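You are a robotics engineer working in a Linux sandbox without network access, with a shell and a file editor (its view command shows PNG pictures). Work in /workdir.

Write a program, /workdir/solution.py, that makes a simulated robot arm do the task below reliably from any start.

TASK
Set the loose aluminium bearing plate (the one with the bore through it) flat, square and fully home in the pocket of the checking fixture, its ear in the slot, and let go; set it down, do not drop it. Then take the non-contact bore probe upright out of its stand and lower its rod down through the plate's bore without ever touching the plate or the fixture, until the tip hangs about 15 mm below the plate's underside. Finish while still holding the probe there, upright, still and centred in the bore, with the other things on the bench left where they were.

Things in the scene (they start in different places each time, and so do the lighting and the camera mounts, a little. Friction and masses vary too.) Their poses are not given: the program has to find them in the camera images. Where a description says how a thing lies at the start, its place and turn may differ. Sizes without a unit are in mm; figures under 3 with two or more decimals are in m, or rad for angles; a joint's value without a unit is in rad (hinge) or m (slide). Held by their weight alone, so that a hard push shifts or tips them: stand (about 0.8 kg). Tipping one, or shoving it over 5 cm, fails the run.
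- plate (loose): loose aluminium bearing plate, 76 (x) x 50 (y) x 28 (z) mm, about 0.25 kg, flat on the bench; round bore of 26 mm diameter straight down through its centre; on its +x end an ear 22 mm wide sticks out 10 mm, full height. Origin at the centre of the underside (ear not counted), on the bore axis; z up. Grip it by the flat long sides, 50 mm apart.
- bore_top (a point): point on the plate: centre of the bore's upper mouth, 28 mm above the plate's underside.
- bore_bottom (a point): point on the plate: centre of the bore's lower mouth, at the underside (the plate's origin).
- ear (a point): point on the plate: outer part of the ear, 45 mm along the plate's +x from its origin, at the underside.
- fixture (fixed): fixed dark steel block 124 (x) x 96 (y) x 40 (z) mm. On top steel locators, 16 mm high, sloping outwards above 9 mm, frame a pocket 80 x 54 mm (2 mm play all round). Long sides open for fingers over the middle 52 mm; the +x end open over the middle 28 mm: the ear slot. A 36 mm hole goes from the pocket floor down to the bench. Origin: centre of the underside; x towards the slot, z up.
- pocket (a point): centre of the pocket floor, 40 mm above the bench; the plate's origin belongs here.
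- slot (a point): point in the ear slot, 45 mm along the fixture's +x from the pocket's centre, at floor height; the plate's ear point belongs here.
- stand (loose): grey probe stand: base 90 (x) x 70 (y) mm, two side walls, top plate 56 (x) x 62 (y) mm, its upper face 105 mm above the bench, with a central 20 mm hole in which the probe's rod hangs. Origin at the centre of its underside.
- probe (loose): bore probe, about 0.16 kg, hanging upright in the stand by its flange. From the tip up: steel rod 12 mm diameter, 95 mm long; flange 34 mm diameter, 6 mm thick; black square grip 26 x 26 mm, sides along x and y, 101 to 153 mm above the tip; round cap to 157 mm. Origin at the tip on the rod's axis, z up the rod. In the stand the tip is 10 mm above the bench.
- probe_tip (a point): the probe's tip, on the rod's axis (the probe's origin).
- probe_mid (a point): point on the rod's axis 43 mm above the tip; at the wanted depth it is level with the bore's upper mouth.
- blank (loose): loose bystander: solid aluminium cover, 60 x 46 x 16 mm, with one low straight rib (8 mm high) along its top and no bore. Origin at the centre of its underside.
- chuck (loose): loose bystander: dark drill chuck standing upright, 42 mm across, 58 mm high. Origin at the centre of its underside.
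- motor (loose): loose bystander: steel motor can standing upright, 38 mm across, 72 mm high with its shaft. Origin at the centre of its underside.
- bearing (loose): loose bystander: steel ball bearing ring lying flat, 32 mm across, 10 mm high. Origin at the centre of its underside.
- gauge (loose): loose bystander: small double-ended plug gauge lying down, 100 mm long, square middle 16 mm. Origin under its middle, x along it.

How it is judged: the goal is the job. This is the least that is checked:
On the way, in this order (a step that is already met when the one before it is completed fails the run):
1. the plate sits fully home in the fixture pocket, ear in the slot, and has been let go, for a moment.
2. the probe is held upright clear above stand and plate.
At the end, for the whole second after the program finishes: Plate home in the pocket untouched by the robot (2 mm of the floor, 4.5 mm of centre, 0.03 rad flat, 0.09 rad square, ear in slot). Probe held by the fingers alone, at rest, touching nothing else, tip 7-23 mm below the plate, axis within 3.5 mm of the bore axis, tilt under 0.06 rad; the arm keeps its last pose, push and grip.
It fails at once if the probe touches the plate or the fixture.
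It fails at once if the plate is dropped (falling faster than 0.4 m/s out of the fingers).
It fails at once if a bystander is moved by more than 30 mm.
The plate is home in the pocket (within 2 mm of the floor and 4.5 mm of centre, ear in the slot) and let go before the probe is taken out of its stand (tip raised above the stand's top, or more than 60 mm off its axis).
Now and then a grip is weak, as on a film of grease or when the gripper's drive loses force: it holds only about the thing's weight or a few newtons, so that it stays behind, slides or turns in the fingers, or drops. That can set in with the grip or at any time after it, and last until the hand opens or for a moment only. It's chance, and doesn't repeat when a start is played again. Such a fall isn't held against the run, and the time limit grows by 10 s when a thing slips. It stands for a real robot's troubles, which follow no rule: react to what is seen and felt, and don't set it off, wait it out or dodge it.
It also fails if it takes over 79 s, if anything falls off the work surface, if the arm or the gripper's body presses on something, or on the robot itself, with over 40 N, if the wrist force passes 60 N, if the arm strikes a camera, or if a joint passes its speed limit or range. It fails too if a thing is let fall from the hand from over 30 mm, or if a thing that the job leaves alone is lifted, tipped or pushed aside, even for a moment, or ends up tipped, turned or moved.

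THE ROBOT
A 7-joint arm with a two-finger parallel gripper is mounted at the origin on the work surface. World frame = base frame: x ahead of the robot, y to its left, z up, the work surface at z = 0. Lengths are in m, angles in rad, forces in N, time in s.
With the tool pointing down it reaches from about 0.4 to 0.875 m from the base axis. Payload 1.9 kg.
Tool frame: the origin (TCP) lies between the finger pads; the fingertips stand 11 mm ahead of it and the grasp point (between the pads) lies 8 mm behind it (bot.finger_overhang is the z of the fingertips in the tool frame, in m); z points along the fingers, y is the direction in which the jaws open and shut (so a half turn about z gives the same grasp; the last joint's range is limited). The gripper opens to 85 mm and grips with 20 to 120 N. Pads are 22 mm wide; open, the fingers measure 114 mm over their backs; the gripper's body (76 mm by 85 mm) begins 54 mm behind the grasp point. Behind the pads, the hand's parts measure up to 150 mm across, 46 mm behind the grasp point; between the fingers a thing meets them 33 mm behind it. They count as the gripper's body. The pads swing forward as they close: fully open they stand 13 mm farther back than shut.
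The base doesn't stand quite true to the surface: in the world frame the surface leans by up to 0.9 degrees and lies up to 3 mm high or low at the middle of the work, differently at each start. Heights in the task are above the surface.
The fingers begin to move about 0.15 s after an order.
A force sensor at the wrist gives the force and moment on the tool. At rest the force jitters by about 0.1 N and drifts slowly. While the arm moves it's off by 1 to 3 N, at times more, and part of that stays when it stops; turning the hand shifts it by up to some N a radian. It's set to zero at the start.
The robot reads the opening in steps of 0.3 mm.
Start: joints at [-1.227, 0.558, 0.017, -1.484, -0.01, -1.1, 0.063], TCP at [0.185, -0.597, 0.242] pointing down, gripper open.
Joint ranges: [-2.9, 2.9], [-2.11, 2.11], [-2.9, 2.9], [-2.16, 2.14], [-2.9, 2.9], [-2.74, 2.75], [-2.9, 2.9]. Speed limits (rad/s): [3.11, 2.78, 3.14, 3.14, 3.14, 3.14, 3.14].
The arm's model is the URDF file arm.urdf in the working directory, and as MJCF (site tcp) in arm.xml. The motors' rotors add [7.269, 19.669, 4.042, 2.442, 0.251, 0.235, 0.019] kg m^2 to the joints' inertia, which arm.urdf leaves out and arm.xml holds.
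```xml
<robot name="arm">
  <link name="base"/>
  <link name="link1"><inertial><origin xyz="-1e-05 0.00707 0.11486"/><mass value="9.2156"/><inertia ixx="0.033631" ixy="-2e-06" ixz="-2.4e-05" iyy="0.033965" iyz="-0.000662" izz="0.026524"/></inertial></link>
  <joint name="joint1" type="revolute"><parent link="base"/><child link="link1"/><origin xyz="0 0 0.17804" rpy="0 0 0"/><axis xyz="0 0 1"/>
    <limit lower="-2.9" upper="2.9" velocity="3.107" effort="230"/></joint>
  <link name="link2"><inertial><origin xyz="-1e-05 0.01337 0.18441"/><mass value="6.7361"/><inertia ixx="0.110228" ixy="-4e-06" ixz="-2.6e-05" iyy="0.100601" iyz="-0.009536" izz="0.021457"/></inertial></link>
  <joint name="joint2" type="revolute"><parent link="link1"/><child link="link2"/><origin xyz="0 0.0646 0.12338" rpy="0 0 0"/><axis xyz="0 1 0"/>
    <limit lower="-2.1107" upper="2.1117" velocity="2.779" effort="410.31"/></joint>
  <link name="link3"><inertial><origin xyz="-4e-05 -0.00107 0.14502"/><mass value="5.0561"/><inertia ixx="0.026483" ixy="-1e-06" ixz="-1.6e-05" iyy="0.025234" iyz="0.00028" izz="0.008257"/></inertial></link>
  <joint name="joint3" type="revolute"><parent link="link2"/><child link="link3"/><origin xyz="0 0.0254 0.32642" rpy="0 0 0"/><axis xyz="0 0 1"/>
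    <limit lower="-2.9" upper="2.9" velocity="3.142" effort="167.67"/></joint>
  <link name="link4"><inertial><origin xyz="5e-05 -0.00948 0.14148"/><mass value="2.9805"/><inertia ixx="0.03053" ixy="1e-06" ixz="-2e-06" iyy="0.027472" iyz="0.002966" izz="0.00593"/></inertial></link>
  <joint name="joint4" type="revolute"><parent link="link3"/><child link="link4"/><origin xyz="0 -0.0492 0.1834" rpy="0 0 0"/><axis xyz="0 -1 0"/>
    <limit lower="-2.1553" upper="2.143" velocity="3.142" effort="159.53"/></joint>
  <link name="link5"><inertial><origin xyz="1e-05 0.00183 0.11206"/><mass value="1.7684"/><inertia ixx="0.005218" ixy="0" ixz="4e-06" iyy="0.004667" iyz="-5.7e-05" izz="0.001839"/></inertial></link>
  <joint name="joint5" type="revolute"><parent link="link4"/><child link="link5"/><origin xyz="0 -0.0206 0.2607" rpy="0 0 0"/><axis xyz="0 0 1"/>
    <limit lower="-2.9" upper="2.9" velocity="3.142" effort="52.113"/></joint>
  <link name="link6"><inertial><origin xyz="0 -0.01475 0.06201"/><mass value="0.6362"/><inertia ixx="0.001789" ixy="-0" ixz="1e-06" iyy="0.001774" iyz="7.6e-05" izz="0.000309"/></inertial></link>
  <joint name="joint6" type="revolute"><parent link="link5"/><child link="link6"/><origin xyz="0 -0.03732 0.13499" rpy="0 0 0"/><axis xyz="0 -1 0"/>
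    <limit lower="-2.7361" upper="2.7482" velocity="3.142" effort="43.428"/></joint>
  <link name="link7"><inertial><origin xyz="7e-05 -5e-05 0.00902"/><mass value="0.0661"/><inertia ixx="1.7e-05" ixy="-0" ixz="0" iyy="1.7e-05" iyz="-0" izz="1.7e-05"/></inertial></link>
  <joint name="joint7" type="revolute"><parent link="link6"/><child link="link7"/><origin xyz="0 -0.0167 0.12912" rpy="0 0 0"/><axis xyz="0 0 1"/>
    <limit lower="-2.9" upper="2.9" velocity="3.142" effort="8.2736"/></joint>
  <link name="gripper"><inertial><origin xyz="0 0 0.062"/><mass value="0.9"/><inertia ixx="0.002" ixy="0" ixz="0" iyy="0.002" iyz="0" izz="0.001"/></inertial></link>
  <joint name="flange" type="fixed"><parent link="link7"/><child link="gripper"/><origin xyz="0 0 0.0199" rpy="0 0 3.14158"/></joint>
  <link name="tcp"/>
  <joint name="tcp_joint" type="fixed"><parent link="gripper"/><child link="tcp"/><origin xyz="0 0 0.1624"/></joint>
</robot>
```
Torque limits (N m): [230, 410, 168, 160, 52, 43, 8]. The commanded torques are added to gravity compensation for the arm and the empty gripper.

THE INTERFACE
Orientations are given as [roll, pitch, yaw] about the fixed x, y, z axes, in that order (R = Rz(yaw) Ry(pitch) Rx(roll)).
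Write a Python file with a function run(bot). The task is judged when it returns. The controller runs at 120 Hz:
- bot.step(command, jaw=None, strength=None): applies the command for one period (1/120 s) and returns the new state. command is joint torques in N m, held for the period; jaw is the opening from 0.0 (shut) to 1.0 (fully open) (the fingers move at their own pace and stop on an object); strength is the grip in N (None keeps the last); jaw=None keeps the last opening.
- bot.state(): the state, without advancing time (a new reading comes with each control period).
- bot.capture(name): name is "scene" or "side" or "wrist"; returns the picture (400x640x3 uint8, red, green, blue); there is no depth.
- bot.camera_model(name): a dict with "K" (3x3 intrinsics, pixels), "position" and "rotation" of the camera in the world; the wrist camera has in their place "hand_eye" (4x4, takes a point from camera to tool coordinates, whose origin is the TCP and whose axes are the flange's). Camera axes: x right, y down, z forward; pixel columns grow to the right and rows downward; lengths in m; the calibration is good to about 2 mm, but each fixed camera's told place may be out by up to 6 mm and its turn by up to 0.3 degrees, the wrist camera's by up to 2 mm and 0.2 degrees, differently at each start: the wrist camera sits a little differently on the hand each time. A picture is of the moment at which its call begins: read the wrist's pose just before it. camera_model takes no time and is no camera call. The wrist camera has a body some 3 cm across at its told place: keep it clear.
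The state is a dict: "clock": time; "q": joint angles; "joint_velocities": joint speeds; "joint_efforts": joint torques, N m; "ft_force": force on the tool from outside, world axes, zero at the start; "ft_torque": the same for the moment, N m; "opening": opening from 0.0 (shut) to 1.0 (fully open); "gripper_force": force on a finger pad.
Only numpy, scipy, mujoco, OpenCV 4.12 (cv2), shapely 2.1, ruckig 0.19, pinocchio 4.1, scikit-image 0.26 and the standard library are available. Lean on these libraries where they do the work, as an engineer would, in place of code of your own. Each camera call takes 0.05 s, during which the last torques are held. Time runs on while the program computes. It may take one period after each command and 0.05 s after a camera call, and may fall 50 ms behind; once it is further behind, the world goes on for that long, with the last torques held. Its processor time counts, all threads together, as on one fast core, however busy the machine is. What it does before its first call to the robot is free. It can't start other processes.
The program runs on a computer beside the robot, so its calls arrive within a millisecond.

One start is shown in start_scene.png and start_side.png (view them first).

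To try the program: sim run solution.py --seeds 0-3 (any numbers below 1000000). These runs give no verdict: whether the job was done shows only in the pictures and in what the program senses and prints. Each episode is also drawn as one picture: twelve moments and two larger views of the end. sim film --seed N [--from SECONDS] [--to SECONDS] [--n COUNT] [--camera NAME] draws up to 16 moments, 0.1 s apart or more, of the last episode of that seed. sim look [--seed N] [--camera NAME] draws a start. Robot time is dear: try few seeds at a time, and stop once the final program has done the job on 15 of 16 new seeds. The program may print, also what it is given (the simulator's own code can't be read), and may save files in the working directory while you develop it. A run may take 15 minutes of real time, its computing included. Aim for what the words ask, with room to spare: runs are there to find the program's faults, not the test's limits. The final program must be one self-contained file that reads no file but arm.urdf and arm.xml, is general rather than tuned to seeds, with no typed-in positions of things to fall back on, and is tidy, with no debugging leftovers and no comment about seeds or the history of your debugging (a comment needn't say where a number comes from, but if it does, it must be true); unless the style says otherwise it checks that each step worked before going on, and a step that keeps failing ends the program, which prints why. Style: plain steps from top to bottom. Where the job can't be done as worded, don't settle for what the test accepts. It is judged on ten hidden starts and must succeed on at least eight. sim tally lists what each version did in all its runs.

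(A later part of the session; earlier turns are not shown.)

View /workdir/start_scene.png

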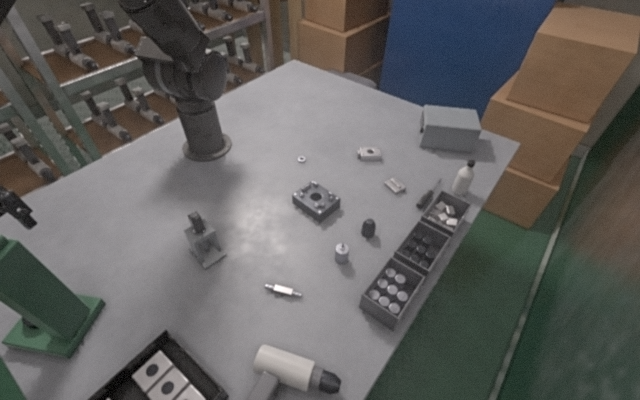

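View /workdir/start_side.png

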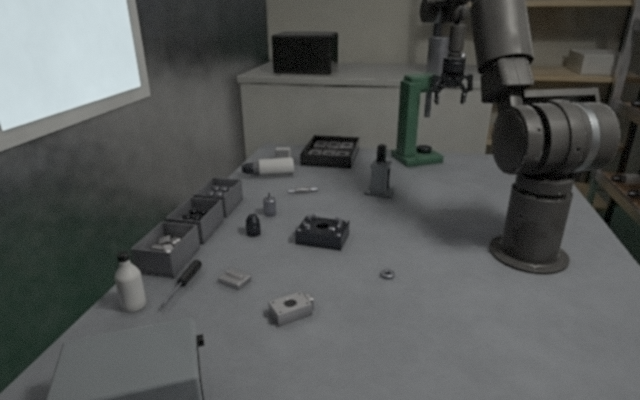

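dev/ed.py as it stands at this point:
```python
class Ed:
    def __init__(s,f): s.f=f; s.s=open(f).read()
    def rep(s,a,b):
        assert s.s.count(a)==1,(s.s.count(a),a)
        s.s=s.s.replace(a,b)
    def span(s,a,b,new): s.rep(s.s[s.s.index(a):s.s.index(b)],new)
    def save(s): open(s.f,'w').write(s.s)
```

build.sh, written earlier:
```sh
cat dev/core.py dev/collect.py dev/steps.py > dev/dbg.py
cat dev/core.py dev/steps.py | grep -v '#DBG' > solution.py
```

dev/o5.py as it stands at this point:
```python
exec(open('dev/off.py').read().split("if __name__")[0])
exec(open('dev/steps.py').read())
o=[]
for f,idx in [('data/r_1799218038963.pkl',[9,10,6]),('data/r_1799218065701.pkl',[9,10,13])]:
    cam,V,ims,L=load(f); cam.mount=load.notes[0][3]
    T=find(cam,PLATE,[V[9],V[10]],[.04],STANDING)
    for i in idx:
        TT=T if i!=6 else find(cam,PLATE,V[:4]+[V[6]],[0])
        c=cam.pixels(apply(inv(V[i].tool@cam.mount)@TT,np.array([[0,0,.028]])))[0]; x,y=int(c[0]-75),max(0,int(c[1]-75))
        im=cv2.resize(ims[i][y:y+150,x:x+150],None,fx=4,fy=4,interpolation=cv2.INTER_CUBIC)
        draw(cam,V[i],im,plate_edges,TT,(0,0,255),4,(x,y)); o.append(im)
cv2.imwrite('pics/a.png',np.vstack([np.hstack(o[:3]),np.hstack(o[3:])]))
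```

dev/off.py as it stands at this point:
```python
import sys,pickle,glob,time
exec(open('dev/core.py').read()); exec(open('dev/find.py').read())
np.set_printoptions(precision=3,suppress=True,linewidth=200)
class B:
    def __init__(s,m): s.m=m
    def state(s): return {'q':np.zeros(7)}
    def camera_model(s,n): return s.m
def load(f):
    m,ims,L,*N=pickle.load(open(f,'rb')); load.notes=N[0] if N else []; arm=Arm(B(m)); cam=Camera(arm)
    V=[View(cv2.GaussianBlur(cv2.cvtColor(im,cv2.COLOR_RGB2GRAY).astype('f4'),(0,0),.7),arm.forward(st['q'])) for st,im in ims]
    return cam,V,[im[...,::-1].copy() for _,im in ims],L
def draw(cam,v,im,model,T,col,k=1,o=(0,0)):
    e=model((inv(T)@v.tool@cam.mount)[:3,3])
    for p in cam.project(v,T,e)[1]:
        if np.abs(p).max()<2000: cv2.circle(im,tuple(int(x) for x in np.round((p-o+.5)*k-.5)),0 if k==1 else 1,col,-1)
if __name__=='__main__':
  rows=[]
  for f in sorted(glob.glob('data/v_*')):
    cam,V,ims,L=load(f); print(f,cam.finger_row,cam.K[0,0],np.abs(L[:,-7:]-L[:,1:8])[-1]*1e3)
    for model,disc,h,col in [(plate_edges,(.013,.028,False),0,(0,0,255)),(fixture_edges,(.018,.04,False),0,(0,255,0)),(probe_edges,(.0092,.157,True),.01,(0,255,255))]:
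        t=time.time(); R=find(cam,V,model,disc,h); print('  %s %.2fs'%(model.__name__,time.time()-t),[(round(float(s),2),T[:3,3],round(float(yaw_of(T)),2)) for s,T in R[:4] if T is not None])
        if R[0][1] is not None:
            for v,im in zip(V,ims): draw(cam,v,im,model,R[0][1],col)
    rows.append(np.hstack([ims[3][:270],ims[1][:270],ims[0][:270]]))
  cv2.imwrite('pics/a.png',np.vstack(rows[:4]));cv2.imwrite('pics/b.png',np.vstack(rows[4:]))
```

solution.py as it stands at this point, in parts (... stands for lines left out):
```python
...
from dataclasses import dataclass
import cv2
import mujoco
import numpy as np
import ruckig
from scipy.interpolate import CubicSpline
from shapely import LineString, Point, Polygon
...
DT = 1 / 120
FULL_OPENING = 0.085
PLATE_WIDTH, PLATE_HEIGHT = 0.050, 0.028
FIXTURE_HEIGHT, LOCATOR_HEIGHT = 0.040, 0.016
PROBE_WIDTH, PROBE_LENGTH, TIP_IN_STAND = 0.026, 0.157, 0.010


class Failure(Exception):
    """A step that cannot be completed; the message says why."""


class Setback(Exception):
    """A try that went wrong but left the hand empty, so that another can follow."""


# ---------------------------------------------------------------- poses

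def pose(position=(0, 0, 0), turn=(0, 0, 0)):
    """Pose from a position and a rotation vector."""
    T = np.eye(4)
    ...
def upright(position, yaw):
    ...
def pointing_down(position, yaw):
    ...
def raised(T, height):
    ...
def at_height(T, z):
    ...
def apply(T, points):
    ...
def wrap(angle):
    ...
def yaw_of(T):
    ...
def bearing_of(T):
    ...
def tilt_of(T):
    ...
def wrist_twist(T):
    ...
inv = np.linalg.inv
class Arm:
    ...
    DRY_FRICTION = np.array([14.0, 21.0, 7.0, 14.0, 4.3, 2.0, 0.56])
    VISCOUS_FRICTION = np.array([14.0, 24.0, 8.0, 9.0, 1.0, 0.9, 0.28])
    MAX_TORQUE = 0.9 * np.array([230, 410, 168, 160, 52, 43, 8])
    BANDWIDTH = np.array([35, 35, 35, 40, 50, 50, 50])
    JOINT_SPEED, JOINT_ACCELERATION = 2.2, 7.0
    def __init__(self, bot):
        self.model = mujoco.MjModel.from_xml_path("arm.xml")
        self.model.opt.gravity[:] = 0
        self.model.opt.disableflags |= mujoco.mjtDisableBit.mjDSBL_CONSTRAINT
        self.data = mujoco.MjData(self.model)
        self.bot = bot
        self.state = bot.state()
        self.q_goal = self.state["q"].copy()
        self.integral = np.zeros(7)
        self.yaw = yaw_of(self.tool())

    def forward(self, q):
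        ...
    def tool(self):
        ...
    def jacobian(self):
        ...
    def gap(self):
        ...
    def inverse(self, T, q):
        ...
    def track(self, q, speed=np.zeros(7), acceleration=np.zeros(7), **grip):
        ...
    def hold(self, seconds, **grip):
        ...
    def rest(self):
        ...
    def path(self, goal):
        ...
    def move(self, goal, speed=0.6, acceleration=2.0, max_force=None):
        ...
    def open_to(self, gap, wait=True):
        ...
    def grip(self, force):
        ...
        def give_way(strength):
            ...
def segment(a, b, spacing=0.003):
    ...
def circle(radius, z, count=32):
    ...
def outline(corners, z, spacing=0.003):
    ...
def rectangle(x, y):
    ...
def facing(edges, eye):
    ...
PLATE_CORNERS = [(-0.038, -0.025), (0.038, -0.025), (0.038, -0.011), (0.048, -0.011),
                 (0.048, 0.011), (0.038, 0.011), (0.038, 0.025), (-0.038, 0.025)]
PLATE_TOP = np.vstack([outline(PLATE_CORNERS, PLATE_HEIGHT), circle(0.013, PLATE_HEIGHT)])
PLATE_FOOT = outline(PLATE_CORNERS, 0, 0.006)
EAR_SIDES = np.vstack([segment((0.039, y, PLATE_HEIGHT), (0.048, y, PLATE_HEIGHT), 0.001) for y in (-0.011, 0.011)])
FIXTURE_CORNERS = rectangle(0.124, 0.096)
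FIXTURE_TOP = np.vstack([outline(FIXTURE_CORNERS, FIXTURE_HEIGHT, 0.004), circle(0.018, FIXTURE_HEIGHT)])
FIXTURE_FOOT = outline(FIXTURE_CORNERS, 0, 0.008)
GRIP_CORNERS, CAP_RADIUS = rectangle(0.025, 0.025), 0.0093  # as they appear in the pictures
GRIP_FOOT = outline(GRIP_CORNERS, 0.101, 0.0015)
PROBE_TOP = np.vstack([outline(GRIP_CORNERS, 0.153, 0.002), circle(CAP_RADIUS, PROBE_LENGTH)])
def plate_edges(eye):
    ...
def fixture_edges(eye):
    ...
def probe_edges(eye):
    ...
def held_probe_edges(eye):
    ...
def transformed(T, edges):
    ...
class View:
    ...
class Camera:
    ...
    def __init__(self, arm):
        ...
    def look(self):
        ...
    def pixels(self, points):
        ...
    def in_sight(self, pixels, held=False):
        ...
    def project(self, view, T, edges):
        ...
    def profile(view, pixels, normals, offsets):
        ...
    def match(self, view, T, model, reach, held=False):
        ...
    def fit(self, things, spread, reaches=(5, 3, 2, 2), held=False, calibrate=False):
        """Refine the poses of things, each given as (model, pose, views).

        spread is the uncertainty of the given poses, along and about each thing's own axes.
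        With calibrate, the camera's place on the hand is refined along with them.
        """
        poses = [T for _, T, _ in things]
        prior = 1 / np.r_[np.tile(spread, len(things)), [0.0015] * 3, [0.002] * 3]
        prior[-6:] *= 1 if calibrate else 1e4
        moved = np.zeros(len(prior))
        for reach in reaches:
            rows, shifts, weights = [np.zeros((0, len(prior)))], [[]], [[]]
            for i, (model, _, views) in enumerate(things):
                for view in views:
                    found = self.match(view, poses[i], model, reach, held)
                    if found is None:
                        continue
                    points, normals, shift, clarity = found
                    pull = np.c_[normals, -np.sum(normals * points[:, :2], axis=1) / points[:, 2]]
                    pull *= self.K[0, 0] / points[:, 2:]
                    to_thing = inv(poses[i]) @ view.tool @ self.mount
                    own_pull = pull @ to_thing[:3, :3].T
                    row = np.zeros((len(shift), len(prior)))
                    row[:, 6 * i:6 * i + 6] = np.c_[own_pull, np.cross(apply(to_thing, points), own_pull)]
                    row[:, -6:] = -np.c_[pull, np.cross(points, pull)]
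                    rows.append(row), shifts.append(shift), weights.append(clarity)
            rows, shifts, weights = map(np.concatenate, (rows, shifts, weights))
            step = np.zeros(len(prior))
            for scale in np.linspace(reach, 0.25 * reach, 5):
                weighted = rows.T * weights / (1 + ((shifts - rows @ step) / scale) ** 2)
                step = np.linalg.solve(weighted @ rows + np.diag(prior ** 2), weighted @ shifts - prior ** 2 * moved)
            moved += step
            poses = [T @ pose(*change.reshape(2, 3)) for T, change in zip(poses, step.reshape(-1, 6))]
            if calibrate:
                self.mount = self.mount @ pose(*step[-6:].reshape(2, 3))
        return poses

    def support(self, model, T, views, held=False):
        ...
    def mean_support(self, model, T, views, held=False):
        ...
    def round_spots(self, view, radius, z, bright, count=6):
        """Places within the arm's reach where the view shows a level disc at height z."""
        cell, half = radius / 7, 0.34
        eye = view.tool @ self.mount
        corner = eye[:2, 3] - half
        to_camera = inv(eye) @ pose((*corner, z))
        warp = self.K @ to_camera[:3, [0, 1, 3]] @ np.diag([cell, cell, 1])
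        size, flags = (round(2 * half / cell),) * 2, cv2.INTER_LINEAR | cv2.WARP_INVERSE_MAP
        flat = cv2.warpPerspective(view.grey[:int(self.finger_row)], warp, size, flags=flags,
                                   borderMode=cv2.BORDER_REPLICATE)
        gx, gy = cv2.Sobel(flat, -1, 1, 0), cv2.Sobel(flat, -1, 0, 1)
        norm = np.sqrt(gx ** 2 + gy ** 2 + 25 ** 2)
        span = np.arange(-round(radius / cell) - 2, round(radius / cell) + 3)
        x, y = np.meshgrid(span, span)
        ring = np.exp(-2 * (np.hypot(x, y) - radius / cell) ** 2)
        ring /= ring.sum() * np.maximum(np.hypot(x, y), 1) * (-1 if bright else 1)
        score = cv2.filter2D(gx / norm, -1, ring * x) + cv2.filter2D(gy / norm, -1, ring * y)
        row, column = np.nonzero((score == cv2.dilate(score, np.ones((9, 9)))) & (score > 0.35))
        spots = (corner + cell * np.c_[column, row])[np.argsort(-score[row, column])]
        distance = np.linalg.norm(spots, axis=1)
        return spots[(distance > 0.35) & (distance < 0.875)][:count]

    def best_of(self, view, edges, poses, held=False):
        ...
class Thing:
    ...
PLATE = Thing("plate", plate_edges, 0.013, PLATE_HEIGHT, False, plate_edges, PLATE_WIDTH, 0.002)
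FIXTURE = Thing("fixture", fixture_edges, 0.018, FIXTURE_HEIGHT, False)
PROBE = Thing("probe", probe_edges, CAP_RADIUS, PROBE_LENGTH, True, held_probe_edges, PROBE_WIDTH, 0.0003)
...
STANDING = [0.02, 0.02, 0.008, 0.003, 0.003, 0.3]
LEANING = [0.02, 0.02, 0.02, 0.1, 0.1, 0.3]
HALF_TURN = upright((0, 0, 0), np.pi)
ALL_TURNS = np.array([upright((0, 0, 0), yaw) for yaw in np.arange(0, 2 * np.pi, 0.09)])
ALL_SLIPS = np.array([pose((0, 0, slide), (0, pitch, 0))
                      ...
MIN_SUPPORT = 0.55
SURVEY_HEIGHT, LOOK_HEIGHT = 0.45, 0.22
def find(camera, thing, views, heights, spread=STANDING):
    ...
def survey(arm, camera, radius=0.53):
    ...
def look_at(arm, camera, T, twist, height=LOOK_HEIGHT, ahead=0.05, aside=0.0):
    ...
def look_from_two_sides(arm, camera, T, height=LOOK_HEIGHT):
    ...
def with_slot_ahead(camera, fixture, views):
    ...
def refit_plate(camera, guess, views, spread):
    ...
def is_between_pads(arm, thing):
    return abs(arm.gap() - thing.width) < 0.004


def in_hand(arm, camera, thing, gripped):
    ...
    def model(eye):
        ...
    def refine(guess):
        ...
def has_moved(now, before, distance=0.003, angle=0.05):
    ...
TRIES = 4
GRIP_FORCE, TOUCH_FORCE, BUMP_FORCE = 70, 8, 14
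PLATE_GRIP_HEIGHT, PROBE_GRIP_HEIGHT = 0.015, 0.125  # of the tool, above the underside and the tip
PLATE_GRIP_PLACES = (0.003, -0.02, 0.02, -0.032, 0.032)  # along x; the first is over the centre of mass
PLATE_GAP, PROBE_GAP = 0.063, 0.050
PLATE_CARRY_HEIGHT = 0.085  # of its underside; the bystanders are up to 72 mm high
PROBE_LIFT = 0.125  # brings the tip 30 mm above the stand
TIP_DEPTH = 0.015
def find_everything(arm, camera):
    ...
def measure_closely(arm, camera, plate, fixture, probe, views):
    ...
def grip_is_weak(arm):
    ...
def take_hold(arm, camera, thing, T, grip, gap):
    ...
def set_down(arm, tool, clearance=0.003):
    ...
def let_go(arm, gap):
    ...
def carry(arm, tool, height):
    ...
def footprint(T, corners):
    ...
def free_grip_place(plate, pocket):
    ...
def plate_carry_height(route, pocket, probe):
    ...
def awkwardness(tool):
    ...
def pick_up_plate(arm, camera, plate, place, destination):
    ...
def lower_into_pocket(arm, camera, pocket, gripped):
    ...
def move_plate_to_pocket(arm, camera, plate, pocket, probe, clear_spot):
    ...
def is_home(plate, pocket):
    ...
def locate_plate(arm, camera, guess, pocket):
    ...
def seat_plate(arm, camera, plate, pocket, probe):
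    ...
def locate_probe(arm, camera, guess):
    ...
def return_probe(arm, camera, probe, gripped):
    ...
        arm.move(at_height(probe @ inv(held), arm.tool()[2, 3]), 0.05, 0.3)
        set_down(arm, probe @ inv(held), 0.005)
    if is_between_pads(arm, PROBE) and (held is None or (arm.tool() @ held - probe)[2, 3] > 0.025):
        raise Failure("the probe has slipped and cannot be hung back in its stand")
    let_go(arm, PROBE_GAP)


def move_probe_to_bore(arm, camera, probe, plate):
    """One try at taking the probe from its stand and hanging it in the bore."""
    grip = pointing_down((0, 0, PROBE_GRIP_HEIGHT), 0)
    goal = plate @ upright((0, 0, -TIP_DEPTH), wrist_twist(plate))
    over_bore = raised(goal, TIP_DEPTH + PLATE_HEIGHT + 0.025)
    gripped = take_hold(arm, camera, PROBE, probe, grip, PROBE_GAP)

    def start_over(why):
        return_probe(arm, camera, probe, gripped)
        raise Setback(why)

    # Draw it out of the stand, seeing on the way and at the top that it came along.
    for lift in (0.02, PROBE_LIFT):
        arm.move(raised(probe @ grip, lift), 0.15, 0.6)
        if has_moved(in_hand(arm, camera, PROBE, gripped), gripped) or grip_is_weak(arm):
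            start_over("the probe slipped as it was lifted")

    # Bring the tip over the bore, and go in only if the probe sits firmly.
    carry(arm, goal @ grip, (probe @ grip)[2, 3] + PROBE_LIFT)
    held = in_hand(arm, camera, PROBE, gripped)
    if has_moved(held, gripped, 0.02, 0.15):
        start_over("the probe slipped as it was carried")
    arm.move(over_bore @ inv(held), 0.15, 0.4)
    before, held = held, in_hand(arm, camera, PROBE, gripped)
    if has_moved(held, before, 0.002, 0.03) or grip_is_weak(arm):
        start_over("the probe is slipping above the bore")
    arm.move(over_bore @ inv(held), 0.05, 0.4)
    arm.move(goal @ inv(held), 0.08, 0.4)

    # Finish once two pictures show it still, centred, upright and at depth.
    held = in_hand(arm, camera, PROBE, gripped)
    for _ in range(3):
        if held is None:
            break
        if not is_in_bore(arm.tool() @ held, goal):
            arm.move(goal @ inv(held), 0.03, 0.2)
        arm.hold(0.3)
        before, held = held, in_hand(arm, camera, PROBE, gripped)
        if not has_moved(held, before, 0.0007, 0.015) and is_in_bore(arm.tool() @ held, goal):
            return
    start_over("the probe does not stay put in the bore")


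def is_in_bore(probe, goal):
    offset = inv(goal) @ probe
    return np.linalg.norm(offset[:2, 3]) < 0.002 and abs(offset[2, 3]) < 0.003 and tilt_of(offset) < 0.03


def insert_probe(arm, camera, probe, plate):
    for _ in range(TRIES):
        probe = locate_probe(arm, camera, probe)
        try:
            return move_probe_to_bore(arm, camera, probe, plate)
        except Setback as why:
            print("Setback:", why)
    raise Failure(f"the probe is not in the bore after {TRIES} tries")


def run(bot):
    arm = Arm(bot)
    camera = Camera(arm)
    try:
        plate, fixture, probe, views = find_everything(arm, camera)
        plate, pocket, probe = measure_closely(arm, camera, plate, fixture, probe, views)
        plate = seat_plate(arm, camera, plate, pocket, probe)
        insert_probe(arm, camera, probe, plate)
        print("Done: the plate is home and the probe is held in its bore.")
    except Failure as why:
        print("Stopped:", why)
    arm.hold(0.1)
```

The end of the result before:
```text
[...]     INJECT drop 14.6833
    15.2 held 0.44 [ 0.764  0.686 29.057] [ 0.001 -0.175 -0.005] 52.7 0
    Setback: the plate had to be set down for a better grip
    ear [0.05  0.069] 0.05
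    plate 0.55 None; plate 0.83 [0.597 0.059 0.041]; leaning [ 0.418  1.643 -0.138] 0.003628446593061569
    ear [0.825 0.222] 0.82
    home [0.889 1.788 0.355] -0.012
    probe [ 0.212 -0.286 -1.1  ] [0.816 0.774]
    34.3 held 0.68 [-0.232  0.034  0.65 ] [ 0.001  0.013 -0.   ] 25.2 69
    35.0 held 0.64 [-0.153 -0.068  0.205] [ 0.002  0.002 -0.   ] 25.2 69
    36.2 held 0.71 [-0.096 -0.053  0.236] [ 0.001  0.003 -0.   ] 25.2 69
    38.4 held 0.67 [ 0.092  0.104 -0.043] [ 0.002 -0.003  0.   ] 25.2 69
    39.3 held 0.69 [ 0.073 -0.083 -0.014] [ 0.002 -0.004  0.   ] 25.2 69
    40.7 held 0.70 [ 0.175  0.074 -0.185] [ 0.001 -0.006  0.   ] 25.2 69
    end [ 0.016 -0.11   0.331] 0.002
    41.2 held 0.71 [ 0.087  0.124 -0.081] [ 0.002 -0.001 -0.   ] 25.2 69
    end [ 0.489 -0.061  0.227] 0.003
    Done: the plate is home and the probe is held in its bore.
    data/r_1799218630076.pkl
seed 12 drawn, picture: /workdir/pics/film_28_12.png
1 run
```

```bash
cd /workdir; python - <<'E'
import sys; sys.path.insert(0,'dev'); from ed import Ed
e=Ed('dev/steps.py')
e.rep('return abs(arm.gap() - thing.width) < 0.004','return abs(arm.gap() - thing.width) < 0.004 and arm.state["gripper_force"] > 0.5')
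e.rep('''and is_in_bore(arm.tool() @ held, goal):
            return
''','''and is_in_bore(arm.tool() @ held, goal):
            return arm.tool() @ held
''')
e.rep('''and hanging it in the bore."""''','''and hanging it in the bore. Returns its pose there."""''')
s=e.s; blk=s[s.index('def is_in_bore'):s.index('def insert_probe')]
e.rep(blk,''); e.rep('def move_probe_to_bore',blk+'def move_probe_to_bore')
e.rep('''def insert_probe(arm, camera, probe, plate):
''','''def insert_probe(arm, camera, probe, plate):
    """Returns the probe's pose once it is seen to hang still in the bore."""
''')
e.rep('''        insert_probe(arm, camera, probe, plate)
        print("Done: the plate is home and the probe is held in its bore.")
''','''        probe = insert_probe(arm, camera, probe, plate)
        seat, tip = 1e3 * (inv(pocket) @ plate)[:3, 3], 1e3 * (inv(plate) @ probe)[:3, 3]
        print(f"Done: plate {np.hypot(*seat[:2]):.1f} mm off the pocket's centre; "
              f"probe tip {-tip[2]:.1f} mm below it and {np.hypot(*tip[:2]):.1f} mm off the bore's axis.")
''')
e.save()
e=Ed('dev/core.py')
e.rep('''"""A try that went wrong but left the hand empty, so that another can follow."""''','''"""A try that went wrong; the hand is open and empty, so another can follow."""''')
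e.rep('''        self.yaw = yaw_of(self.tool())
''','''        self.yaw = yaw_of(self.tool())  # unwrapped, so that the wrist never winds up
''')
e.rep('''                    pull = np.c_[normals''','''                    # Pixels that each sample moves along its normal, per metre in the camera's frame.
                    pull = np.c_[normals''')
e.rep('''            step = np.zeros(len(prior))
''','''            # Reweighted least squares, trusting stray edges less with each pass.
            step = np.zeros(len(prior))
''')
e.rep('''        gx, gy = cv2.Sobel''','''        # Score each place by how well the gradients on a ring about it point to or from it.
        gx, gy = cv2.Sobel''')
e.save()
E
sh dev/build.sh; cat solution.py; awk 'length>120' solution.py; sim run solution.py --seeds 100-103
```

```text
"""Seat the bearing plate in the checking fixture, then hold the bore probe in its bore.

Every pose comes from the wrist camera, by fitting the known edges of a thing to the pictures.
Units are m, rad, N and s; a pose is a 4x4 matrix.
"""
from dataclasses import dataclass

import cv2
import mujoco
import numpy as np
import ruckig
from scipy.interpolate import CubicSpline
from shapely import LineString, Point, Polygon

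cv2.setNumThreads(1)

DT = 1 / 120
FULL_OPENING = 0.085
PLATE_WIDTH, PLATE_HEIGHT = 0.050, 0.028
FIXTURE_HEIGHT, LOCATOR_HEIGHT = 0.040, 0.016
PROBE_WIDTH, PROBE_LENGTH, TIP_IN_STAND = 0.026, 0.157, 0.010


class Failure(Exception):
    """A step that cannot be completed; the message says why."""


class Setback(Exception):
    """A try that went wrong; the hand is open and empty, so another can follow."""


# ---------------------------------------------------------------- poses

def pose(position=(0, 0, 0), turn=(0, 0, 0)):
    """Pose from a position and a rotation vector."""
    T = np.eye(4)
    T[:3, :3] = cv2.Rodrigues(np.array(turn, float))[0]
    T[:3, 3] = position
    return T


def upright(position, yaw):
    return pose(position, (0, 0, yaw))


def pointing_down(position, yaw):
    return upright(position, yaw) @ np.diag([1.0, -1.0, -1.0, 1.0])


def raised(T, height):
    return pose((0, 0, height)) @ T


def at_height(T, z):
    return raised(T, z - T[2, 3])


def apply(T, points):
    return points @ T[:3, :3].T + T[:3, 3]


def wrap(angle):
    return (angle + np.pi) % (2 * np.pi) - np.pi


def yaw_of(T):
    return np.arctan2(T[1, 0], T[0, 0])


def bearing_of(T):
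    return np.arctan2(T[1, 3], T[0, 3])


def tilt_of(T):
    return np.arccos(np.clip(T[2, 2], -1, 1))


def wrist_twist(T):
    """About the angle that the last joint needs for this tool pose."""
    return wrap(bearing_of(T) - yaw_of(T))


inv = np.linalg.inv


# ---------------------------------------------------------------- arm

class Arm:
    """Straight-line tool moves by computed torque with friction feed-forward."""

    DRY_FRICTION = np.array([14.0, 21.0, 7.0, 14.0, 4.3, 2.0, 0.56])
    VISCOUS_FRICTION = np.array([14.0, 24.0, 8.0, 9.0, 1.0, 0.9, 0.28])
    MAX_TORQUE = 0.9 * np.array([230, 410, 168, 160, 52, 43, 8])
    BANDWIDTH = np.array([35, 35, 35, 40, 50, 50, 50])
    JOINT_SPEED, JOINT_ACCELERATION = 2.2, 7.0

    def __init__(self, bot):
        self.model = mujoco.MjModel.from_xml_path("arm.xml")
        self.model.opt.gravity[:] = 0
        self.model.opt.disableflags |= mujoco.mjtDisableBit.mjDSBL_CONSTRAINT
        self.data = mujoco.MjData(self.model)
        self.bot = bot
        self.state = bot.state()
        self.q_goal = self.state["q"].copy()
        self.integral = np.zeros(7)
        self.yaw = yaw_of(self.tool())  # unwrapped, so that the wrist never winds up

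    def forward(self, q):
        self.data.qpos[:] = q
        mujoco.mj_kinematics(self.model, self.data)
        T = pose(self.data.site_xpos[0])
        T[:3, :3] = self.data.site_xmat[0].reshape(3, 3)
        return T

    def tool(self):
        return self.forward(self.state["q"])

    def jacobian(self):
        """The tool's Jacobian at the joint angles last given to forward."""
        J = np.zeros((6, 7))
        mujoco.mj_comPos(self.model, self.data)
        mujoco.mj_jacSite(self.model, self.data, J[:3], J[3:], 0)
        return J

    def gap(self):
        return self.state["opening"] * FULL_OPENING

    def inverse(self, T, q):
        """Joint angles near q for a tool pose; the elbow swings only to spare a joint's range."""
        low, high = self.model.jnt_range.T
        for _ in range(40):
            now = self.forward(q)
            error = np.r_[T[:3, 3] - now[:3, 3], cv2.Rodrigues(T[:3, :3] @ now[:3, :3].T)[0].ravel()]
            excess = q - np.clip(q, low + 0.15, high - 0.15)
            rows = np.vstack([1e3 * self.jacobian(), np.eye(7)[2], 6 * np.diag(excess != 0)])
            step = np.linalg.lstsq(rows, np.r_[1e3 * error, -q[2], -6 * excess], rcond=None)[0]
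            q = q + step * min(1, 0.3 / max(np.abs(step).max(), 1e-9))
            if np.abs(step).max() < 1e-4:
                break
        if np.abs(error).max() > 1e-3 or np.any(q < low + 0.02) or np.any(q > high - 0.02):
            raise Failure(f"the tool cannot reach {T[:3, 3].round(3)}")
        return q

    def track(self, q, speed=np.zeros(7), acceleration=np.zeros(7), **grip):
        """One control period."""
        error, w = q - self.state["q"], self.BANDWIDTH
        self.integral = np.clip(self.integral + error * DT, -1e-3, 1e-3)
        self.data.qpos[:], self.data.qvel[:] = self.state["q"], speed
        self.data.qacc[:] = (acceleration + 1.5 * w * (speed - self.state["joint_velocities"])
                             + w ** 2 * error + 0.15 * w ** 3 * self.integral)
        mujoco.mj_inverse(self.model, self.data)
        friction = 0.8 * self.DRY_FRICTION * np.tanh((speed + 10 * error) / 0.008)
        torque = self.data.qfrc_inverse + friction + self.VISCOUS_FRICTION * speed
        self.q_goal = q
        self.state = self.bot.step(np.clip(torque, -self.MAX_TORQUE, self.MAX_TORQUE), **grip)

    def hold(self, seconds, **grip):
        for _ in range(round(seconds / DT)):
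            self.track(self.q_goal, **grip)

    def rest(self):
        """Settle, then leave the arm to its joint friction, so it stands still while we compute."""
        self.hold(0.1)
        self.integral[:] = 0
        self.state = self.bot.step(np.zeros(7))

    def path(self, goal):
        """Joint angles along the straight line to a tool pose, as a spline over 0..1."""
        start = self.forward(self.q_goal)
        yaw = self.yaw + wrap(yaw_of(goal) - self.yaw)
        if abs(yaw - bearing_of(goal)) > np.pi + 0.06:
            yaw = bearing_of(goal) - wrist_twist(goal)
        leans = [cv2.Rodrigues((T @ inv(pointing_down((0, 0, 0), yaw_of(T))))[:3, :3])[0].ravel()
                 for T in (start, goal)]
        ends = np.r_[start[:3, 3], leans[0], self.yaw], np.r_[goal[:3, 3], leans[1], yaw]
        length = np.linalg.norm(goal[:3, 3] - start[:3, 3])
        count = int(3 + length / 0.06 + abs(yaw - self.yaw) / 0.4)
        knots = [self.q_goal]
        for x in np.linspace(*ends, count)[1:]:
            knots.append(self.inverse(pose(x[:3], x[3:6]) @ pointing_down((0, 0, 0), x[6]), knots[-1]))
        return CubicSpline(np.linspace(0, 1, count), knots), length

    def move(self, goal, speed=0.6, acceleration=2.0, max_force=None):
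        """Go to a tool pose. Returns True if it stopped short on feeling max_force."""
        path, length = self.path(goal)
        length = max(length, 1e-4)
        turn = max(np.abs(path(np.linspace(0, 1, 30), 1)).max(), 1e-3)
        request, timing = ruckig.InputParameter(1), ruckig.Trajectory(1)
        request.target_position = [1.0]
        request.max_velocity = [min(speed / length, self.JOINT_SPEED / turn)]
        request.max_acceleration = [min(acceleration / length, self.JOINT_ACCELERATION / turn)]
        request.max_jerk = [10 * request.max_acceleration[0]]
        ruckig.Ruckig(1).calculate(request, timing)
        times = np.minimum(np.arange(DT, timing.duration + DT, DT), timing.duration)
        s, ds, dds = np.array([timing.at_time(t) for t in times]).transpose(1, 0, 2)
        slope, bend = path(s[:, 0], 1), path(s[:, 0], 2)
        self.state = self.bot.state()
        free_force, felt = self.state["ft_force"].copy(), np.zeros(3)
        for sample in zip(path(s[:, 0]), slope * ds, slope * dds + bend * ds ** 2):
            self.track(*sample)
            self.yaw += wrap(yaw_of(self.tool()) - self.yaw)
            felt += 0.5 * (self.state["ft_force"] - free_force - felt)
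            if max_force is not None and np.linalg.norm(felt) > max_force:
                self.q_goal, self.integral = self.state["q"].copy(), np.zeros(7)
                return True
        return False

    def open_to(self, gap, wait=True):
        self.hold(DT, jaw=gap / FULL_OPENING)
        deadline = self.state["clock"] + 1.5
        while wait and self.gap() < gap - 0.003:
            if self.state["clock"] > deadline:
                raise Failure("the fingers do not open")
            self.hold(DT)

    def grip(self, force):
        """Close gently, then tighten. The pads swing forward as they squeeze, so the arm gives way."""
        self.forward(self.q_goal)
        to_joints = np.linalg.pinv(self.jacobian())[:, :3]
        free_force, gaps = self.state["ft_force"].copy(), []

        def give_way(strength):
            push = self.state["ft_force"] - free_force
            speed = to_joints @ push * 3e-4 * max(0, 1 - 4 / max(np.linalg.norm(push), 1e-6))
            self.track(self.q_goal + speed * DT, speed, jaw=0.0, strength=strength)

        while len(gaps) < 36 or (gaps[-10] - gaps[-1] > 0.0004 and len(gaps) < 300):
            give_way(20)
            gaps.append(self.gap())
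        for strength in np.r_[np.linspace(20, force, 30), np.full(24, force)]:
            give_way(strength)


# ---------------------------------------------------------------- edge models
# A model takes the camera's position in the thing's own frame and returns the edges seen from
# there, one row per sample: the point and the direction of the edge.

def segment(a, b, spacing=0.003):
    a, b = np.array(a), np.array(b)
    length = np.linalg.norm(b - a)
    count = max(2, round(length / spacing))
    points = a + np.linspace(0.12, 0.88, count)[:, None] * (b - a)
    return np.c_[points, np.tile((b - a) / length, (count, 1))]


def circle(radius, z, count=32):
    a = np.arange(count) * 2 * np.pi / count
    return np.c_[radius * np.cos(a), radius * np.sin(a), np.full(count, z), -np.sin(a), np.cos(a), 0 * a]


def outline(corners, z, spacing=0.003):
    """Edges of a level polygon whose corners run anticlockwise."""
    return np.vstack([segment((*a, z), (*b, z), spacing) for a, b in zip(corners, corners[1:] + corners[:1])])


def rectangle(x, y):
    return [(-x / 2, -y / 2), (x / 2, -y / 2), (x / 2, y / 2), (-x / 2, y / 2)]


def facing(edges, eye):
    """Those edges of an anticlockwise outline whose side wall is seen."""
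    sight = eye - edges[:, :3]
    return edges[sight[:, 0] * edges[:, 4] - sight[:, 1] * edges[:, 3] > 0.08 * np.abs(sight[:, 2])]


PLATE_CORNERS = [(-0.038, -0.025), (0.038, -0.025), (0.038, -0.011), (0.048, -0.011),
                 (0.048, 0.011), (0.038, 0.011), (0.038, 0.025), (-0.038, 0.025)]
PLATE_TOP = np.vstack([outline(PLATE_CORNERS, PLATE_HEIGHT), circle(0.013, PLATE_HEIGHT)])
PLATE_FOOT = outline(PLATE_CORNERS, 0, 0.006)
EAR_SIDES = np.vstack([segment((0.039, y, PLATE_HEIGHT), (0.048, y, PLATE_HEIGHT), 0.001) for y in (-0.011, 0.011)])
FIXTURE_CORNERS = rectangle(0.124, 0.096)
FIXTURE_TOP = np.vstack([outline(FIXTURE_CORNERS, FIXTURE_HEIGHT, 0.004), circle(0.018, FIXTURE_HEIGHT)])
FIXTURE_FOOT = outline(FIXTURE_CORNERS, 0, 0.008)
GRIP_CORNERS, CAP_RADIUS = rectangle(0.025, 0.025), 0.0093  # as they appear in the pictures
GRIP_FOOT = outline(GRIP_CORNERS, 0.101, 0.0015)
PROBE_TOP = np.vstack([outline(GRIP_CORNERS, 0.153, 0.002), circle(CAP_RADIUS, PROBE_LENGTH)])


def plate_edges(eye):
    return np.vstack([PLATE_TOP, facing(PLATE_FOOT, eye)])


def fixture_edges(eye):
    return np.vstack([FIXTURE_TOP, facing(FIXTURE_FOOT, eye)])


def probe_edges(eye):
    """The probe above its flange: the cap, and the grip's top, foot and outer upright edges."""
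    uprights = [segment((x, y, 0.103), (x, y, 0.151), 0.005) for x, y in GRIP_CORNERS
                if (np.sign(x) * (eye[0] - x) > 0) != (np.sign(y) * (eye[1] - y) > 0)]
    return np.vstack([PROBE_TOP, facing(GRIP_FOOT, eye), *uprights])


def held_probe_edges(eye):
    """The probe as seen from the hand: also the near rim of the flange and the sides of the rod."""
    rim = circle(0.017, 0.095, 48)
    rim = rim[rim[:, :2] @ eye[:2] > 0.4 * 0.017 * np.linalg.norm(eye[:2])]
    side = 0.006 * np.array([-eye[1], eye[0]]) / np.linalg.norm(eye[:2])
    rod = [segment((*xy, 0.01), (*xy, 0.06), 0.004) for xy in (side, -side)]
    return np.vstack([probe_edges(eye), rim, *rod])


def transformed(T, edges):
    return np.c_[apply(T, edges[:, :3]), edges[:, 3:] @ T[:3, :3].T]


# ---------------------------------------------------------------- vision

@dataclass
class View:
    grey: np.ndarray
    tool: np.ndarray


class Camera:
    """The wrist camera: takes pictures and fits edge models to them."""

    def __init__(self, arm):
        model = arm.bot.camera_model("wrist")
        self.arm, self.K = arm, np.array(model["K"])
        self.told_mount = np.array(model["hand_eye"])
        self.mount = self.told_mount.copy()
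        fingertip = apply(inv(self.mount), np.array([[0.013, 0, 0]]))
        self.finger_row = self.pixels(fingertip)[0, 1]

    def look(self):
        self.arm.rest()
        tool = self.arm.tool()
        picture = self.arm.bot.capture("wrist")
        grey = cv2.cvtColor(picture, cv2.COLOR_RGB2GRAY).astype(np.float32)
        return View(cv2.GaussianBlur(grey, (0, 0), 0.7), tool)

    def pixels(self, points):
        return points[..., :2] / points[..., 2:] * self.K[0, 0] + self.K[:2, 2]

    def in_sight(self, pixels, held=False):
        """Inside the picture and, unless the thing is held, clear of the fingers."""
        u, v = pixels[..., 0], pixels[..., 1]
        return (u > 4) & (u < 635) & (v > 4) & (v < (395 if held else self.finger_row))

    def project(self, view, T, edges):
        """Edge samples in the camera's frame, in pixels, and their normals in the picture."""
        to_camera = inv(view.tool @ self.mount) @ T
        points = apply(to_camera, edges[:, :3])
        pixels = self.pixels(points)
        along = self.pixels(points + 1e-4 * edges[:, 3:] @ to_camera[:3, :3].T) - pixels
        along /= np.linalg.norm(along, axis=1, keepdims=True)
        return points, pixels, np.c_[-along[:, 1], along[:, 0]]

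    @staticmethod
    def profile(view, pixels, normals, offsets):
        """Brightness slope across each edge sample, at the given offsets in pixels."""
        at = pixels[:, None] + offsets[:, None] * normals[:, None]
        ahead, behind = (cv2.remap(view.grey, (at + side * normals[:, None]).astype(np.float32), None,
                                   cv2.INTER_LINEAR, borderMode=cv2.BORDER_REPLICATE) for side in (0.6, -0.6))
        return ahead - behind

    def match(self, view, T, model, reach, held=False):
        """For each edge sample in sight: point, normal, pixels to the picture's edge, and its clarity."""
        edges = model((inv(T) @ view.tool @ self.mount)[:3, 3])
        points, pixels, normals = self.project(view, T, edges)
        seen = self.in_sight(pixels, held) & (points[:, 2] > 0.03)
        if seen.sum() < 0.5 * len(seen):
            return None
        offsets = np.arange(-reach - 0.5, reach + 0.6, 0.5)
        slope = np.abs(self.profile(view, pixels[seen], normals[seen], offsets))
< truncated lines 367-580 >
...---------------------------------------------------------------- the steps

TRIES = 4
GRIP_FORCE, TOUCH_FORCE, BUMP_FORCE = 70, 8, 14
PLATE_GRIP_HEIGHT, PROBE_GRIP_HEIGHT = 0.015, 0.125  # of the tool, above the underside and the tip
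PLATE_GRIP_PLACES = (0.003, -0.02, 0.02, -0.032, 0.032)  # along x; the first is over the centre of mass
PLATE_GAP, PROBE_GAP = 0.063, 0.050
PLATE_CARRY_HEIGHT = 0.085  # of its underside; the bystanders are up to 72 mm high
PROBE_LIFT = 0.125  # brings the tip 30 mm above the stand
TIP_DEPTH = 0.015


def find_everything(arm, camera):
    """Rise from the start, survey the bench, and return the rough poses and the pictures."""
    start = arm.tool()
    arm.move(pointing_down((*(0.85 * start[:2, 3]), SURVEY_HEIGHT), yaw_of(start)), 0.8, 3.0)
    views = []
    for radius in (0.53, 0.63, 0.45):
        views += survey(arm, camera, radius)
        found = {thing.name: find(camera, thing, views, [z])
                 for thing, z in ((PLATE, 0), (FIXTURE, 0), (PROBE, TIP_IN_STAND))}
        missing = [name for name, T in found.items() if T is None]
        if not missing:
            return *found.values(), views
    raise Failure("not found on the bench: " + ", ".join(missing))


def measure_closely(arm, camera, plate, fixture, probe, views):
    """Refine the poses; opposite wrist turns also show how the camera really sits on the hand."""
    of_fixture = [look_at(arm, camera, fixture, twist) for twist in (1.5, -1.5)]
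    of_plate = [look_at(arm, camera, plate, -0.8)]
    plate, fixture, probe = camera.fit([(plate_edges, plate, views + of_plate),
                                        (fixture_edges, fixture, views + of_fixture),
                                        (probe_edges, probe, views)], STANDING, (3, 3, 2, 2), calibrate=True)
    plate = refit_plate(camera, plate, views + of_plate, STANDING)
    if plate is None or camera.mean_support(fixture_edges, fixture, of_fixture) < MIN_SUPPORT:
        raise Failure("a closer look does not confirm the plate and the fixture")
    return plate, with_slot_ahead(camera, fixture, of_fixture) @ pose((0, 0, FIXTURE_HEIGHT)), probe


def grip_is_weak(arm):
    return arm.state["gripper_force"] < 0.3 * GRIP_FORCE


def take_hold(arm, camera, thing, T, grip, gap):
    """Come down over a thing at pose T and grip it. Returns its pose in the tool frame."""
    tool = T @ grip
    arm.open_to(gap, wait=False)
    arm.move(at_height(tool, max(tool[2, 3] + 0.06, LOOK_HEIGHT - 0.03)))
    arm.move(tool @ pose((0, 0, -0.05)), 0.4)
    arm.open_to(gap)
    if arm.move(tool, 0.06, 0.6, BUMP_FORCE):
        arm.move(tool @ pose((0, 0, -0.05)), 0.1)
        raise Setback(f"the fingers met something on the way down to the {thing.name}")
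    arm.grip(GRIP_FORCE)
    held = in_hand(arm, camera, thing, inv(grip))
    if held is None or grip_is_weak(arm):
        let_go(arm, gap)
        raise Setback(f"the fingers have no firm hold on the {thing.name}")
    return held


def set_down(arm, tool, clearance=0.003):
    """Lower a held thing until it is felt to land, which should be at this tool pose."""
    if not arm.move(raised(tool, clearance), 0.035, 0.3, TOUCH_FORCE):
        arm.move(raised(tool, -0.004), 0.008, 0.3, TOUCH_FORCE)


def let_go(arm, gap):
    arm.open_to(gap)
    arm.move(arm.tool() @ pose((0, 0, -0.045)), 0.15, 1.0)


def carry(arm, tool, height):
    """Gently up to a tool height, and across to above a tool pose."""
    arm.move(at_height(arm.forward(arm.q_goal), height), 0.2, 0.6)
    arm.move(at_height(tool, height), 0.35, 0.8)


def footprint(T, corners):
    return Polygon(np.array(corners) @ T[:2, :2].T + T[:2, 3])


def free_grip_place(plate, pocket):
    """Where along the plate the open fingers come down clear of the fixture's block."""
    fingers = rectangle(0.030, PLATE_GAP + 0.038)
    on_top = plate[2, 3] > pocket[2, 3] - 0.005
    for x in PLATE_GRIP_PLACES:
        if on_top or footprint(plate @ pose((x, 0, 0)), fingers).disjoint(footprint(pocket, FIXTURE_CORNERS)):
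            return x
    raise Failure("the plate lies too close to the fixture to be gripped")


def plate_carry_height(route, pocket, probe):
    """Tool height for carrying the plate: low, unless the route passes the probe's stand."""
    near_stand = LineString([T[:2, 3] for T in route]).distance(Point(probe[:2, 3])) < 0.14
    return pocket[2, 3] - FIXTURE_HEIGHT + PLATE_CARRY_HEIGHT + PLATE_GRIP_HEIGHT + (0.10 if near_stand else 0)


def awkwardness(tool):
    """A far-turned wrist is awkward, and more so close to the base, where the elbow cannot help."""
    return abs(wrist_twist(tool)) + 6 * max(0, 0.52 - np.linalg.norm(tool[:2, 3]))


def pick_up_plate(arm, camera, plate, place, destination):
    """Grip the plate, lift it a little and see that it came along. Returns its pose in the tool frame."""
    grip = min((pointing_down((place, 0, PLATE_GRIP_HEIGHT), yaw) for yaw in (0, np.pi)),
               key=lambda G: max(awkwardness(T @ G) for T in (plate, destination)))
    gripped = take_hold(arm, camera, PLATE, plate, grip, PLATE_GAP)
    arm.move(raised(plate @ grip, 0.012), 0.08, 0.5)
    if has_moved(in_hand(arm, camera, PLATE, gripped), gripped) or grip_is_weak(arm):
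        if is_between_pads(arm, PLATE):
            set_down(arm, plate @ grip, 0.010)
        let_go(arm, PLATE_GAP)
        raise Setback("the plate slipped as it was lifted")
    return gripped


def lower_into_pocket(arm, camera, pocket, gripped):
    """Lower the plate, allowing for how it sits in the fingers. Returns whether it reached the floor."""
    held = in_hand(arm, camera, PLATE, gripped)
    for _ in range(2):
        if has_moved(held, gripped, 0.02, 0.25):
            break
        arm.move(raised(pocket @ inv(held), LOCATOR_HEIGHT + 0.005), 0.1, 0.5)
        set_down(arm, pocket @ inv(held))
        held = in_hand(arm, camera, PLATE, gripped)
        if held is not None and is_home(arm.tool() @ held, pocket):
            return True
    return False


def move_plate_to_pocket(arm, camera, plate, pocket, probe, clear_spot):
    """One try at seating the plate. If it cannot go in, it is set down on the clear spot."""
    place = free_grip_place(plate, pocket)
    fits_pocket = place == PLATE_GRIP_PLACES[0]
    height = plate_carry_height((plate, pocket, clear_spot), pocket, probe)
    gripped = pick_up_plate(arm, camera, plate, place, pocket if fits_pocket else clear_spot)
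    if fits_pocket:
        carry(arm, pocket @ inv(gripped), height)
        if lower_into_pocket(arm, camera, pocket, gripped):
            let_go(arm, PLATE_GAP)
            return
    if not is_between_pads(arm, PLATE):
        let_go(arm, PLATE_GAP)
        raise Setback("the plate fell from the fingers")
    carry(arm, clear_spot @ inv(gripped), height)
    arm.move(raised(clear_spot @ inv(gripped), 0.04), 0.15, 0.5, BUMP_FORCE)
    set_down(arm, clear_spot @ inv(gripped), 0.005)
    let_go(arm, PLATE_GAP)
    raise Setback("the plate had to be set down for a better grip")


def is_home(plate, pocket):
    """A plate that is caught on a locator has its centre at least 4.5 mm above the floor."""
    offset = inv(pocket) @ plate
    return np.abs(offset[:3, 3]).max() < 0.003 and abs(yaw_of(offset)) < 0.08


def locate_plate(arm, camera, guess, pocket):
    """Look for the plate where it should be, then around there, then all over the bench."""
    heights = [pocket[2, 3] - FIXTURE_HEIGHT, pocket[2, 3] + LOCATOR_HEIGHT / 2]
    views = look_from_two_sides(arm, camera, guess)
    plate = refit_plate(camera, guess, views, STANDING)
    if plate is not None and is_home(plate, pocket):
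        return plate
    plate = find(camera, PLATE, views, heights, LEANING)
    if plate is None:
        plate = find(camera, PLATE, survey(arm, camera), heights, LEANING)
        if plate is None:
            raise Failure("the plate is not to be found lying flat")
        views = look_from_two_sides(arm, camera, plate)
    if tilt_of(plate) < 0.11:
        plate = refit_plate(camera, upright(plate[:3, 3], yaw_of(plate)), views, STANDING)
    else:
        plate = refit_plate(camera, plate, views, LEANING)
    if plate is None:
        raise Failure("a closer look does not confirm the plate")
    return plate


def seat_plate(arm, camera, plate, pocket, probe):
    """Returns the plate's pose once it is seen to lie home in the pocket."""
    clear_spot = plate
    for _ in range(TRIES):
        try:
            move_plate_to_pocket(arm, camera, plate, pocket, probe, clear_spot)
        except Setback as why:
            print("Setback:", why)
        nearest = min((plate, pocket, clear_spot), key=lambda T: np.linalg.norm((T - arm.tool())[:2, 3]))
        plate = locate_plate(arm, camera, nearest, pocket)
        if is_home(plate, pocket):
            return plate
    raise Failure(f"the plate is not home in the pocket after {TRIES} tries")


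def locate_probe(arm, camera, guess):
    """The probe's pose in its stand, turned to the pair of flats that suits the wrist best."""
    views = look_from_two_sides(arm, camera, guess, 0.26)
    probe, = camera.fit([(probe_edges, guess, views)], STANDING)
    if camera.mean_support(probe_edges, probe, views) < MIN_SUPPORT:
        probe = find(camera, PROBE, views, [guess[2, 3]])
    if probe is None:
        raise Failure("the probe is not in its stand")
    return probe @ upright((0, 0, 0), np.round(wrist_twist(probe) / (np.pi / 2)) * np.pi / 2)


def return_probe(arm, camera, probe, gripped):
    """Hang a probe that has slipped back in its stand and let go, so that it can be gripped afresh."""
    held = in_hand(arm, camera, PROBE, gripped)
    if held is not None and np.linalg.norm((arm.tool() @ held - probe)[:2, 3]) > 0.03:
        carry(arm, probe @ inv(held), (probe @ inv(held))[2, 3] + PROBE_LIFT)
        held = in_hand(arm, camera, PROBE, gripped)
    if held is not None:
        arm.move(at_height(probe @ inv(held), arm.tool()[2, 3]), 0.05, 0.3)
        set_down(arm, probe @ inv(held), 0.005)
    if is_between_pads(arm, PROBE) and (held is None or (arm.tool() @ held - probe)[2, 3] > 0.025):
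        raise Failure("the probe has slipped and cannot be hung back in its stand")
    let_go(arm, PROBE_GAP)


def is_in_bore(probe, goal):
    offset = inv(goal) @ probe
    return np.linalg.norm(offset[:2, 3]) < 0.002 and abs(offset[2, 3]) < 0.003 and tilt_of(offset) < 0.03


def move_probe_to_bore(arm, camera, probe, plate):
    """One try at taking the probe from its stand and hanging it in the bore. Returns its pose there."""
    grip = pointing_down((0, 0, PROBE_GRIP_HEIGHT), 0)
    goal = plate @ upright((0, 0, -TIP_DEPTH), wrist_twist(plate))
    over_bore = raised(goal, TIP_DEPTH + PLATE_HEIGHT + 0.025)
    gripped = take_hold(arm, camera, PROBE, probe, grip, PROBE_GAP)

    def start_over(why):
        return_probe(arm, camera, probe, gripped)
        raise Setback(why)

    # Draw it out of the stand, seeing on the way and at the top that it came along.
    for lift in (0.02, PROBE_LIFT):
        arm.move(raised(probe @ grip, lift), 0.15, 0.6)
        if has_moved(in_hand(arm, camera, PROBE, gripped), gripped) or grip_is_weak(arm):
            start_over("the probe slipped as it was lifted")

    # Bring the tip over the bore, and go in only if the probe sits firmly.
    carry(arm, goal @ grip, (probe @ grip)[2, 3] + PROBE_LIFT)
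    held = in_hand(arm, camera, PROBE, gripped)
    if has_moved(held, gripped, 0.02, 0.15):
        start_over("the probe slipped as it was carried")
    arm.move(over_bore @ inv(held), 0.15, 0.4)
    before, held = held, in_hand(arm, camera, PROBE, gripped)
    if has_moved(held, before, 0.002, 0.03) or grip_is_weak(arm):
        start_over("the probe is slipping above the bore")
    arm.move(over_bore @ inv(held), 0.05, 0.4)
    arm.move(goal @ inv(held), 0.08, 0.4)

    # Finish once two pictures show it still, centred, upright and at depth.
    held = in_hand(arm, camera, PROBE, gripped)
    for _ in range(3):
        if held is None:
            break
        if not is_in_bore(arm.tool() @ held, goal):
            arm.move(goal @ inv(held), 0.03, 0.2)
        arm.hold(0.3)
        before, held = held, in_hand(arm, camera, PROBE, gripped)
        if not has_moved(held, before, 0.0007, 0.015) and is_in_bore(arm.tool() @ held, goal):
            return arm.tool() @ held
    start_over("the probe does not stay put in the bore")


def insert_probe(arm, camera, probe, plate):
    """Returns the probe's pose once it is seen to hang still in the bore."""
    for _ in range(TRIES):
        probe = locate_probe(arm, camera, probe)
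        try:
            return move_probe_to_bore(arm, camera, probe, plate)
        except Setback as why:
            print("Setback:", why)
    raise Failure(f"the probe is not in the bore after {TRIES} tries")


def run(bot):
    arm = Arm(bot)
    camera = Camera(arm)
    try:
        plate, fixture, probe, views = find_everything(arm, camera)
        plate, pocket, probe = measure_closely(arm, camera, plate, fixture, probe, views)
        plate = seat_plate(arm, camera, plate, pocket, probe)
        probe = insert_probe(arm, camera, probe, plate)
        seat, tip = 1e3 * (inv(pocket) @ plate)[:3, 3], 1e3 * (inv(plate) @ probe)[:3, 3]
        print(f"Done: plate {np.hypot(*seat[:2]):.1f} mm off the pocket's centre; "
              f"probe tip {-tip[2]:.1f} mm below it and {np.hypot(*tip[:2]):.1f} mm off the bore's axis.")
    except Failure as why:
        print("Stopped:", why)
    arm.hold(0.1)
seed 100: ran (33.89 s, 0.4 s of it while the program computed)
  peaks (forces smoothed over 0.04 s; joint_speed as a share of its limit): {'wrist_N': 15.17, 'joint_speed': 0.68}
  printed:
    Done: plate 0.4 mm off the pocket's centre; probe tip 15.0 mm below it and 0.6 mm off the bore's axis.
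seed 101: ran (33.96 s, 0.39 s of it while the program computed)
  peaks (forces smoothed over 0.04 s; joint_speed as a share of its limit): {'wrist_N': 16.69, 'joint_speed': 0.69}
  printed:
    Done: plate 0.0 mm off the pocket's centre; probe tip 14.8 mm below it and 0.1 mm off the bore's axis.
seed 102: ran (33.52 s, 0.44 s of it while the program computed)
  peaks (forces smoothed over 0.04 s; joint_speed as a share of its limit): {'wrist_N': 15.79, 'joint_speed': 0.68}
  printed:
    Done: plate 0.1 mm off the pocket's centre; probe tip 15.0 mm below it and 0.7 mm off the bore's axis.
seed 103: ran (32.31 s, 0.4 s of it while the program computed)
  peaks (forces smoothed over 0.04 s; joint_speed as a share of its limit): {'wrist_N': 15.69, 'joint_speed': 0.68}
  printed:
    Done: plate 0.1 mm off the pocket's centre; probe tip 14.8 mm below it and 0.2 mm off the bore's axis.
seed 100 drawn, picture: /workdir/pics/film_32_100.png
seed 101 drawn, picture: /workdir/pics/film_32_101.png
seed 102 drawn, picture: /workdir/pics/film_32_102.png
seed 103 drawn, picture: /workdir/pics/film_32_103.png
4 run
```

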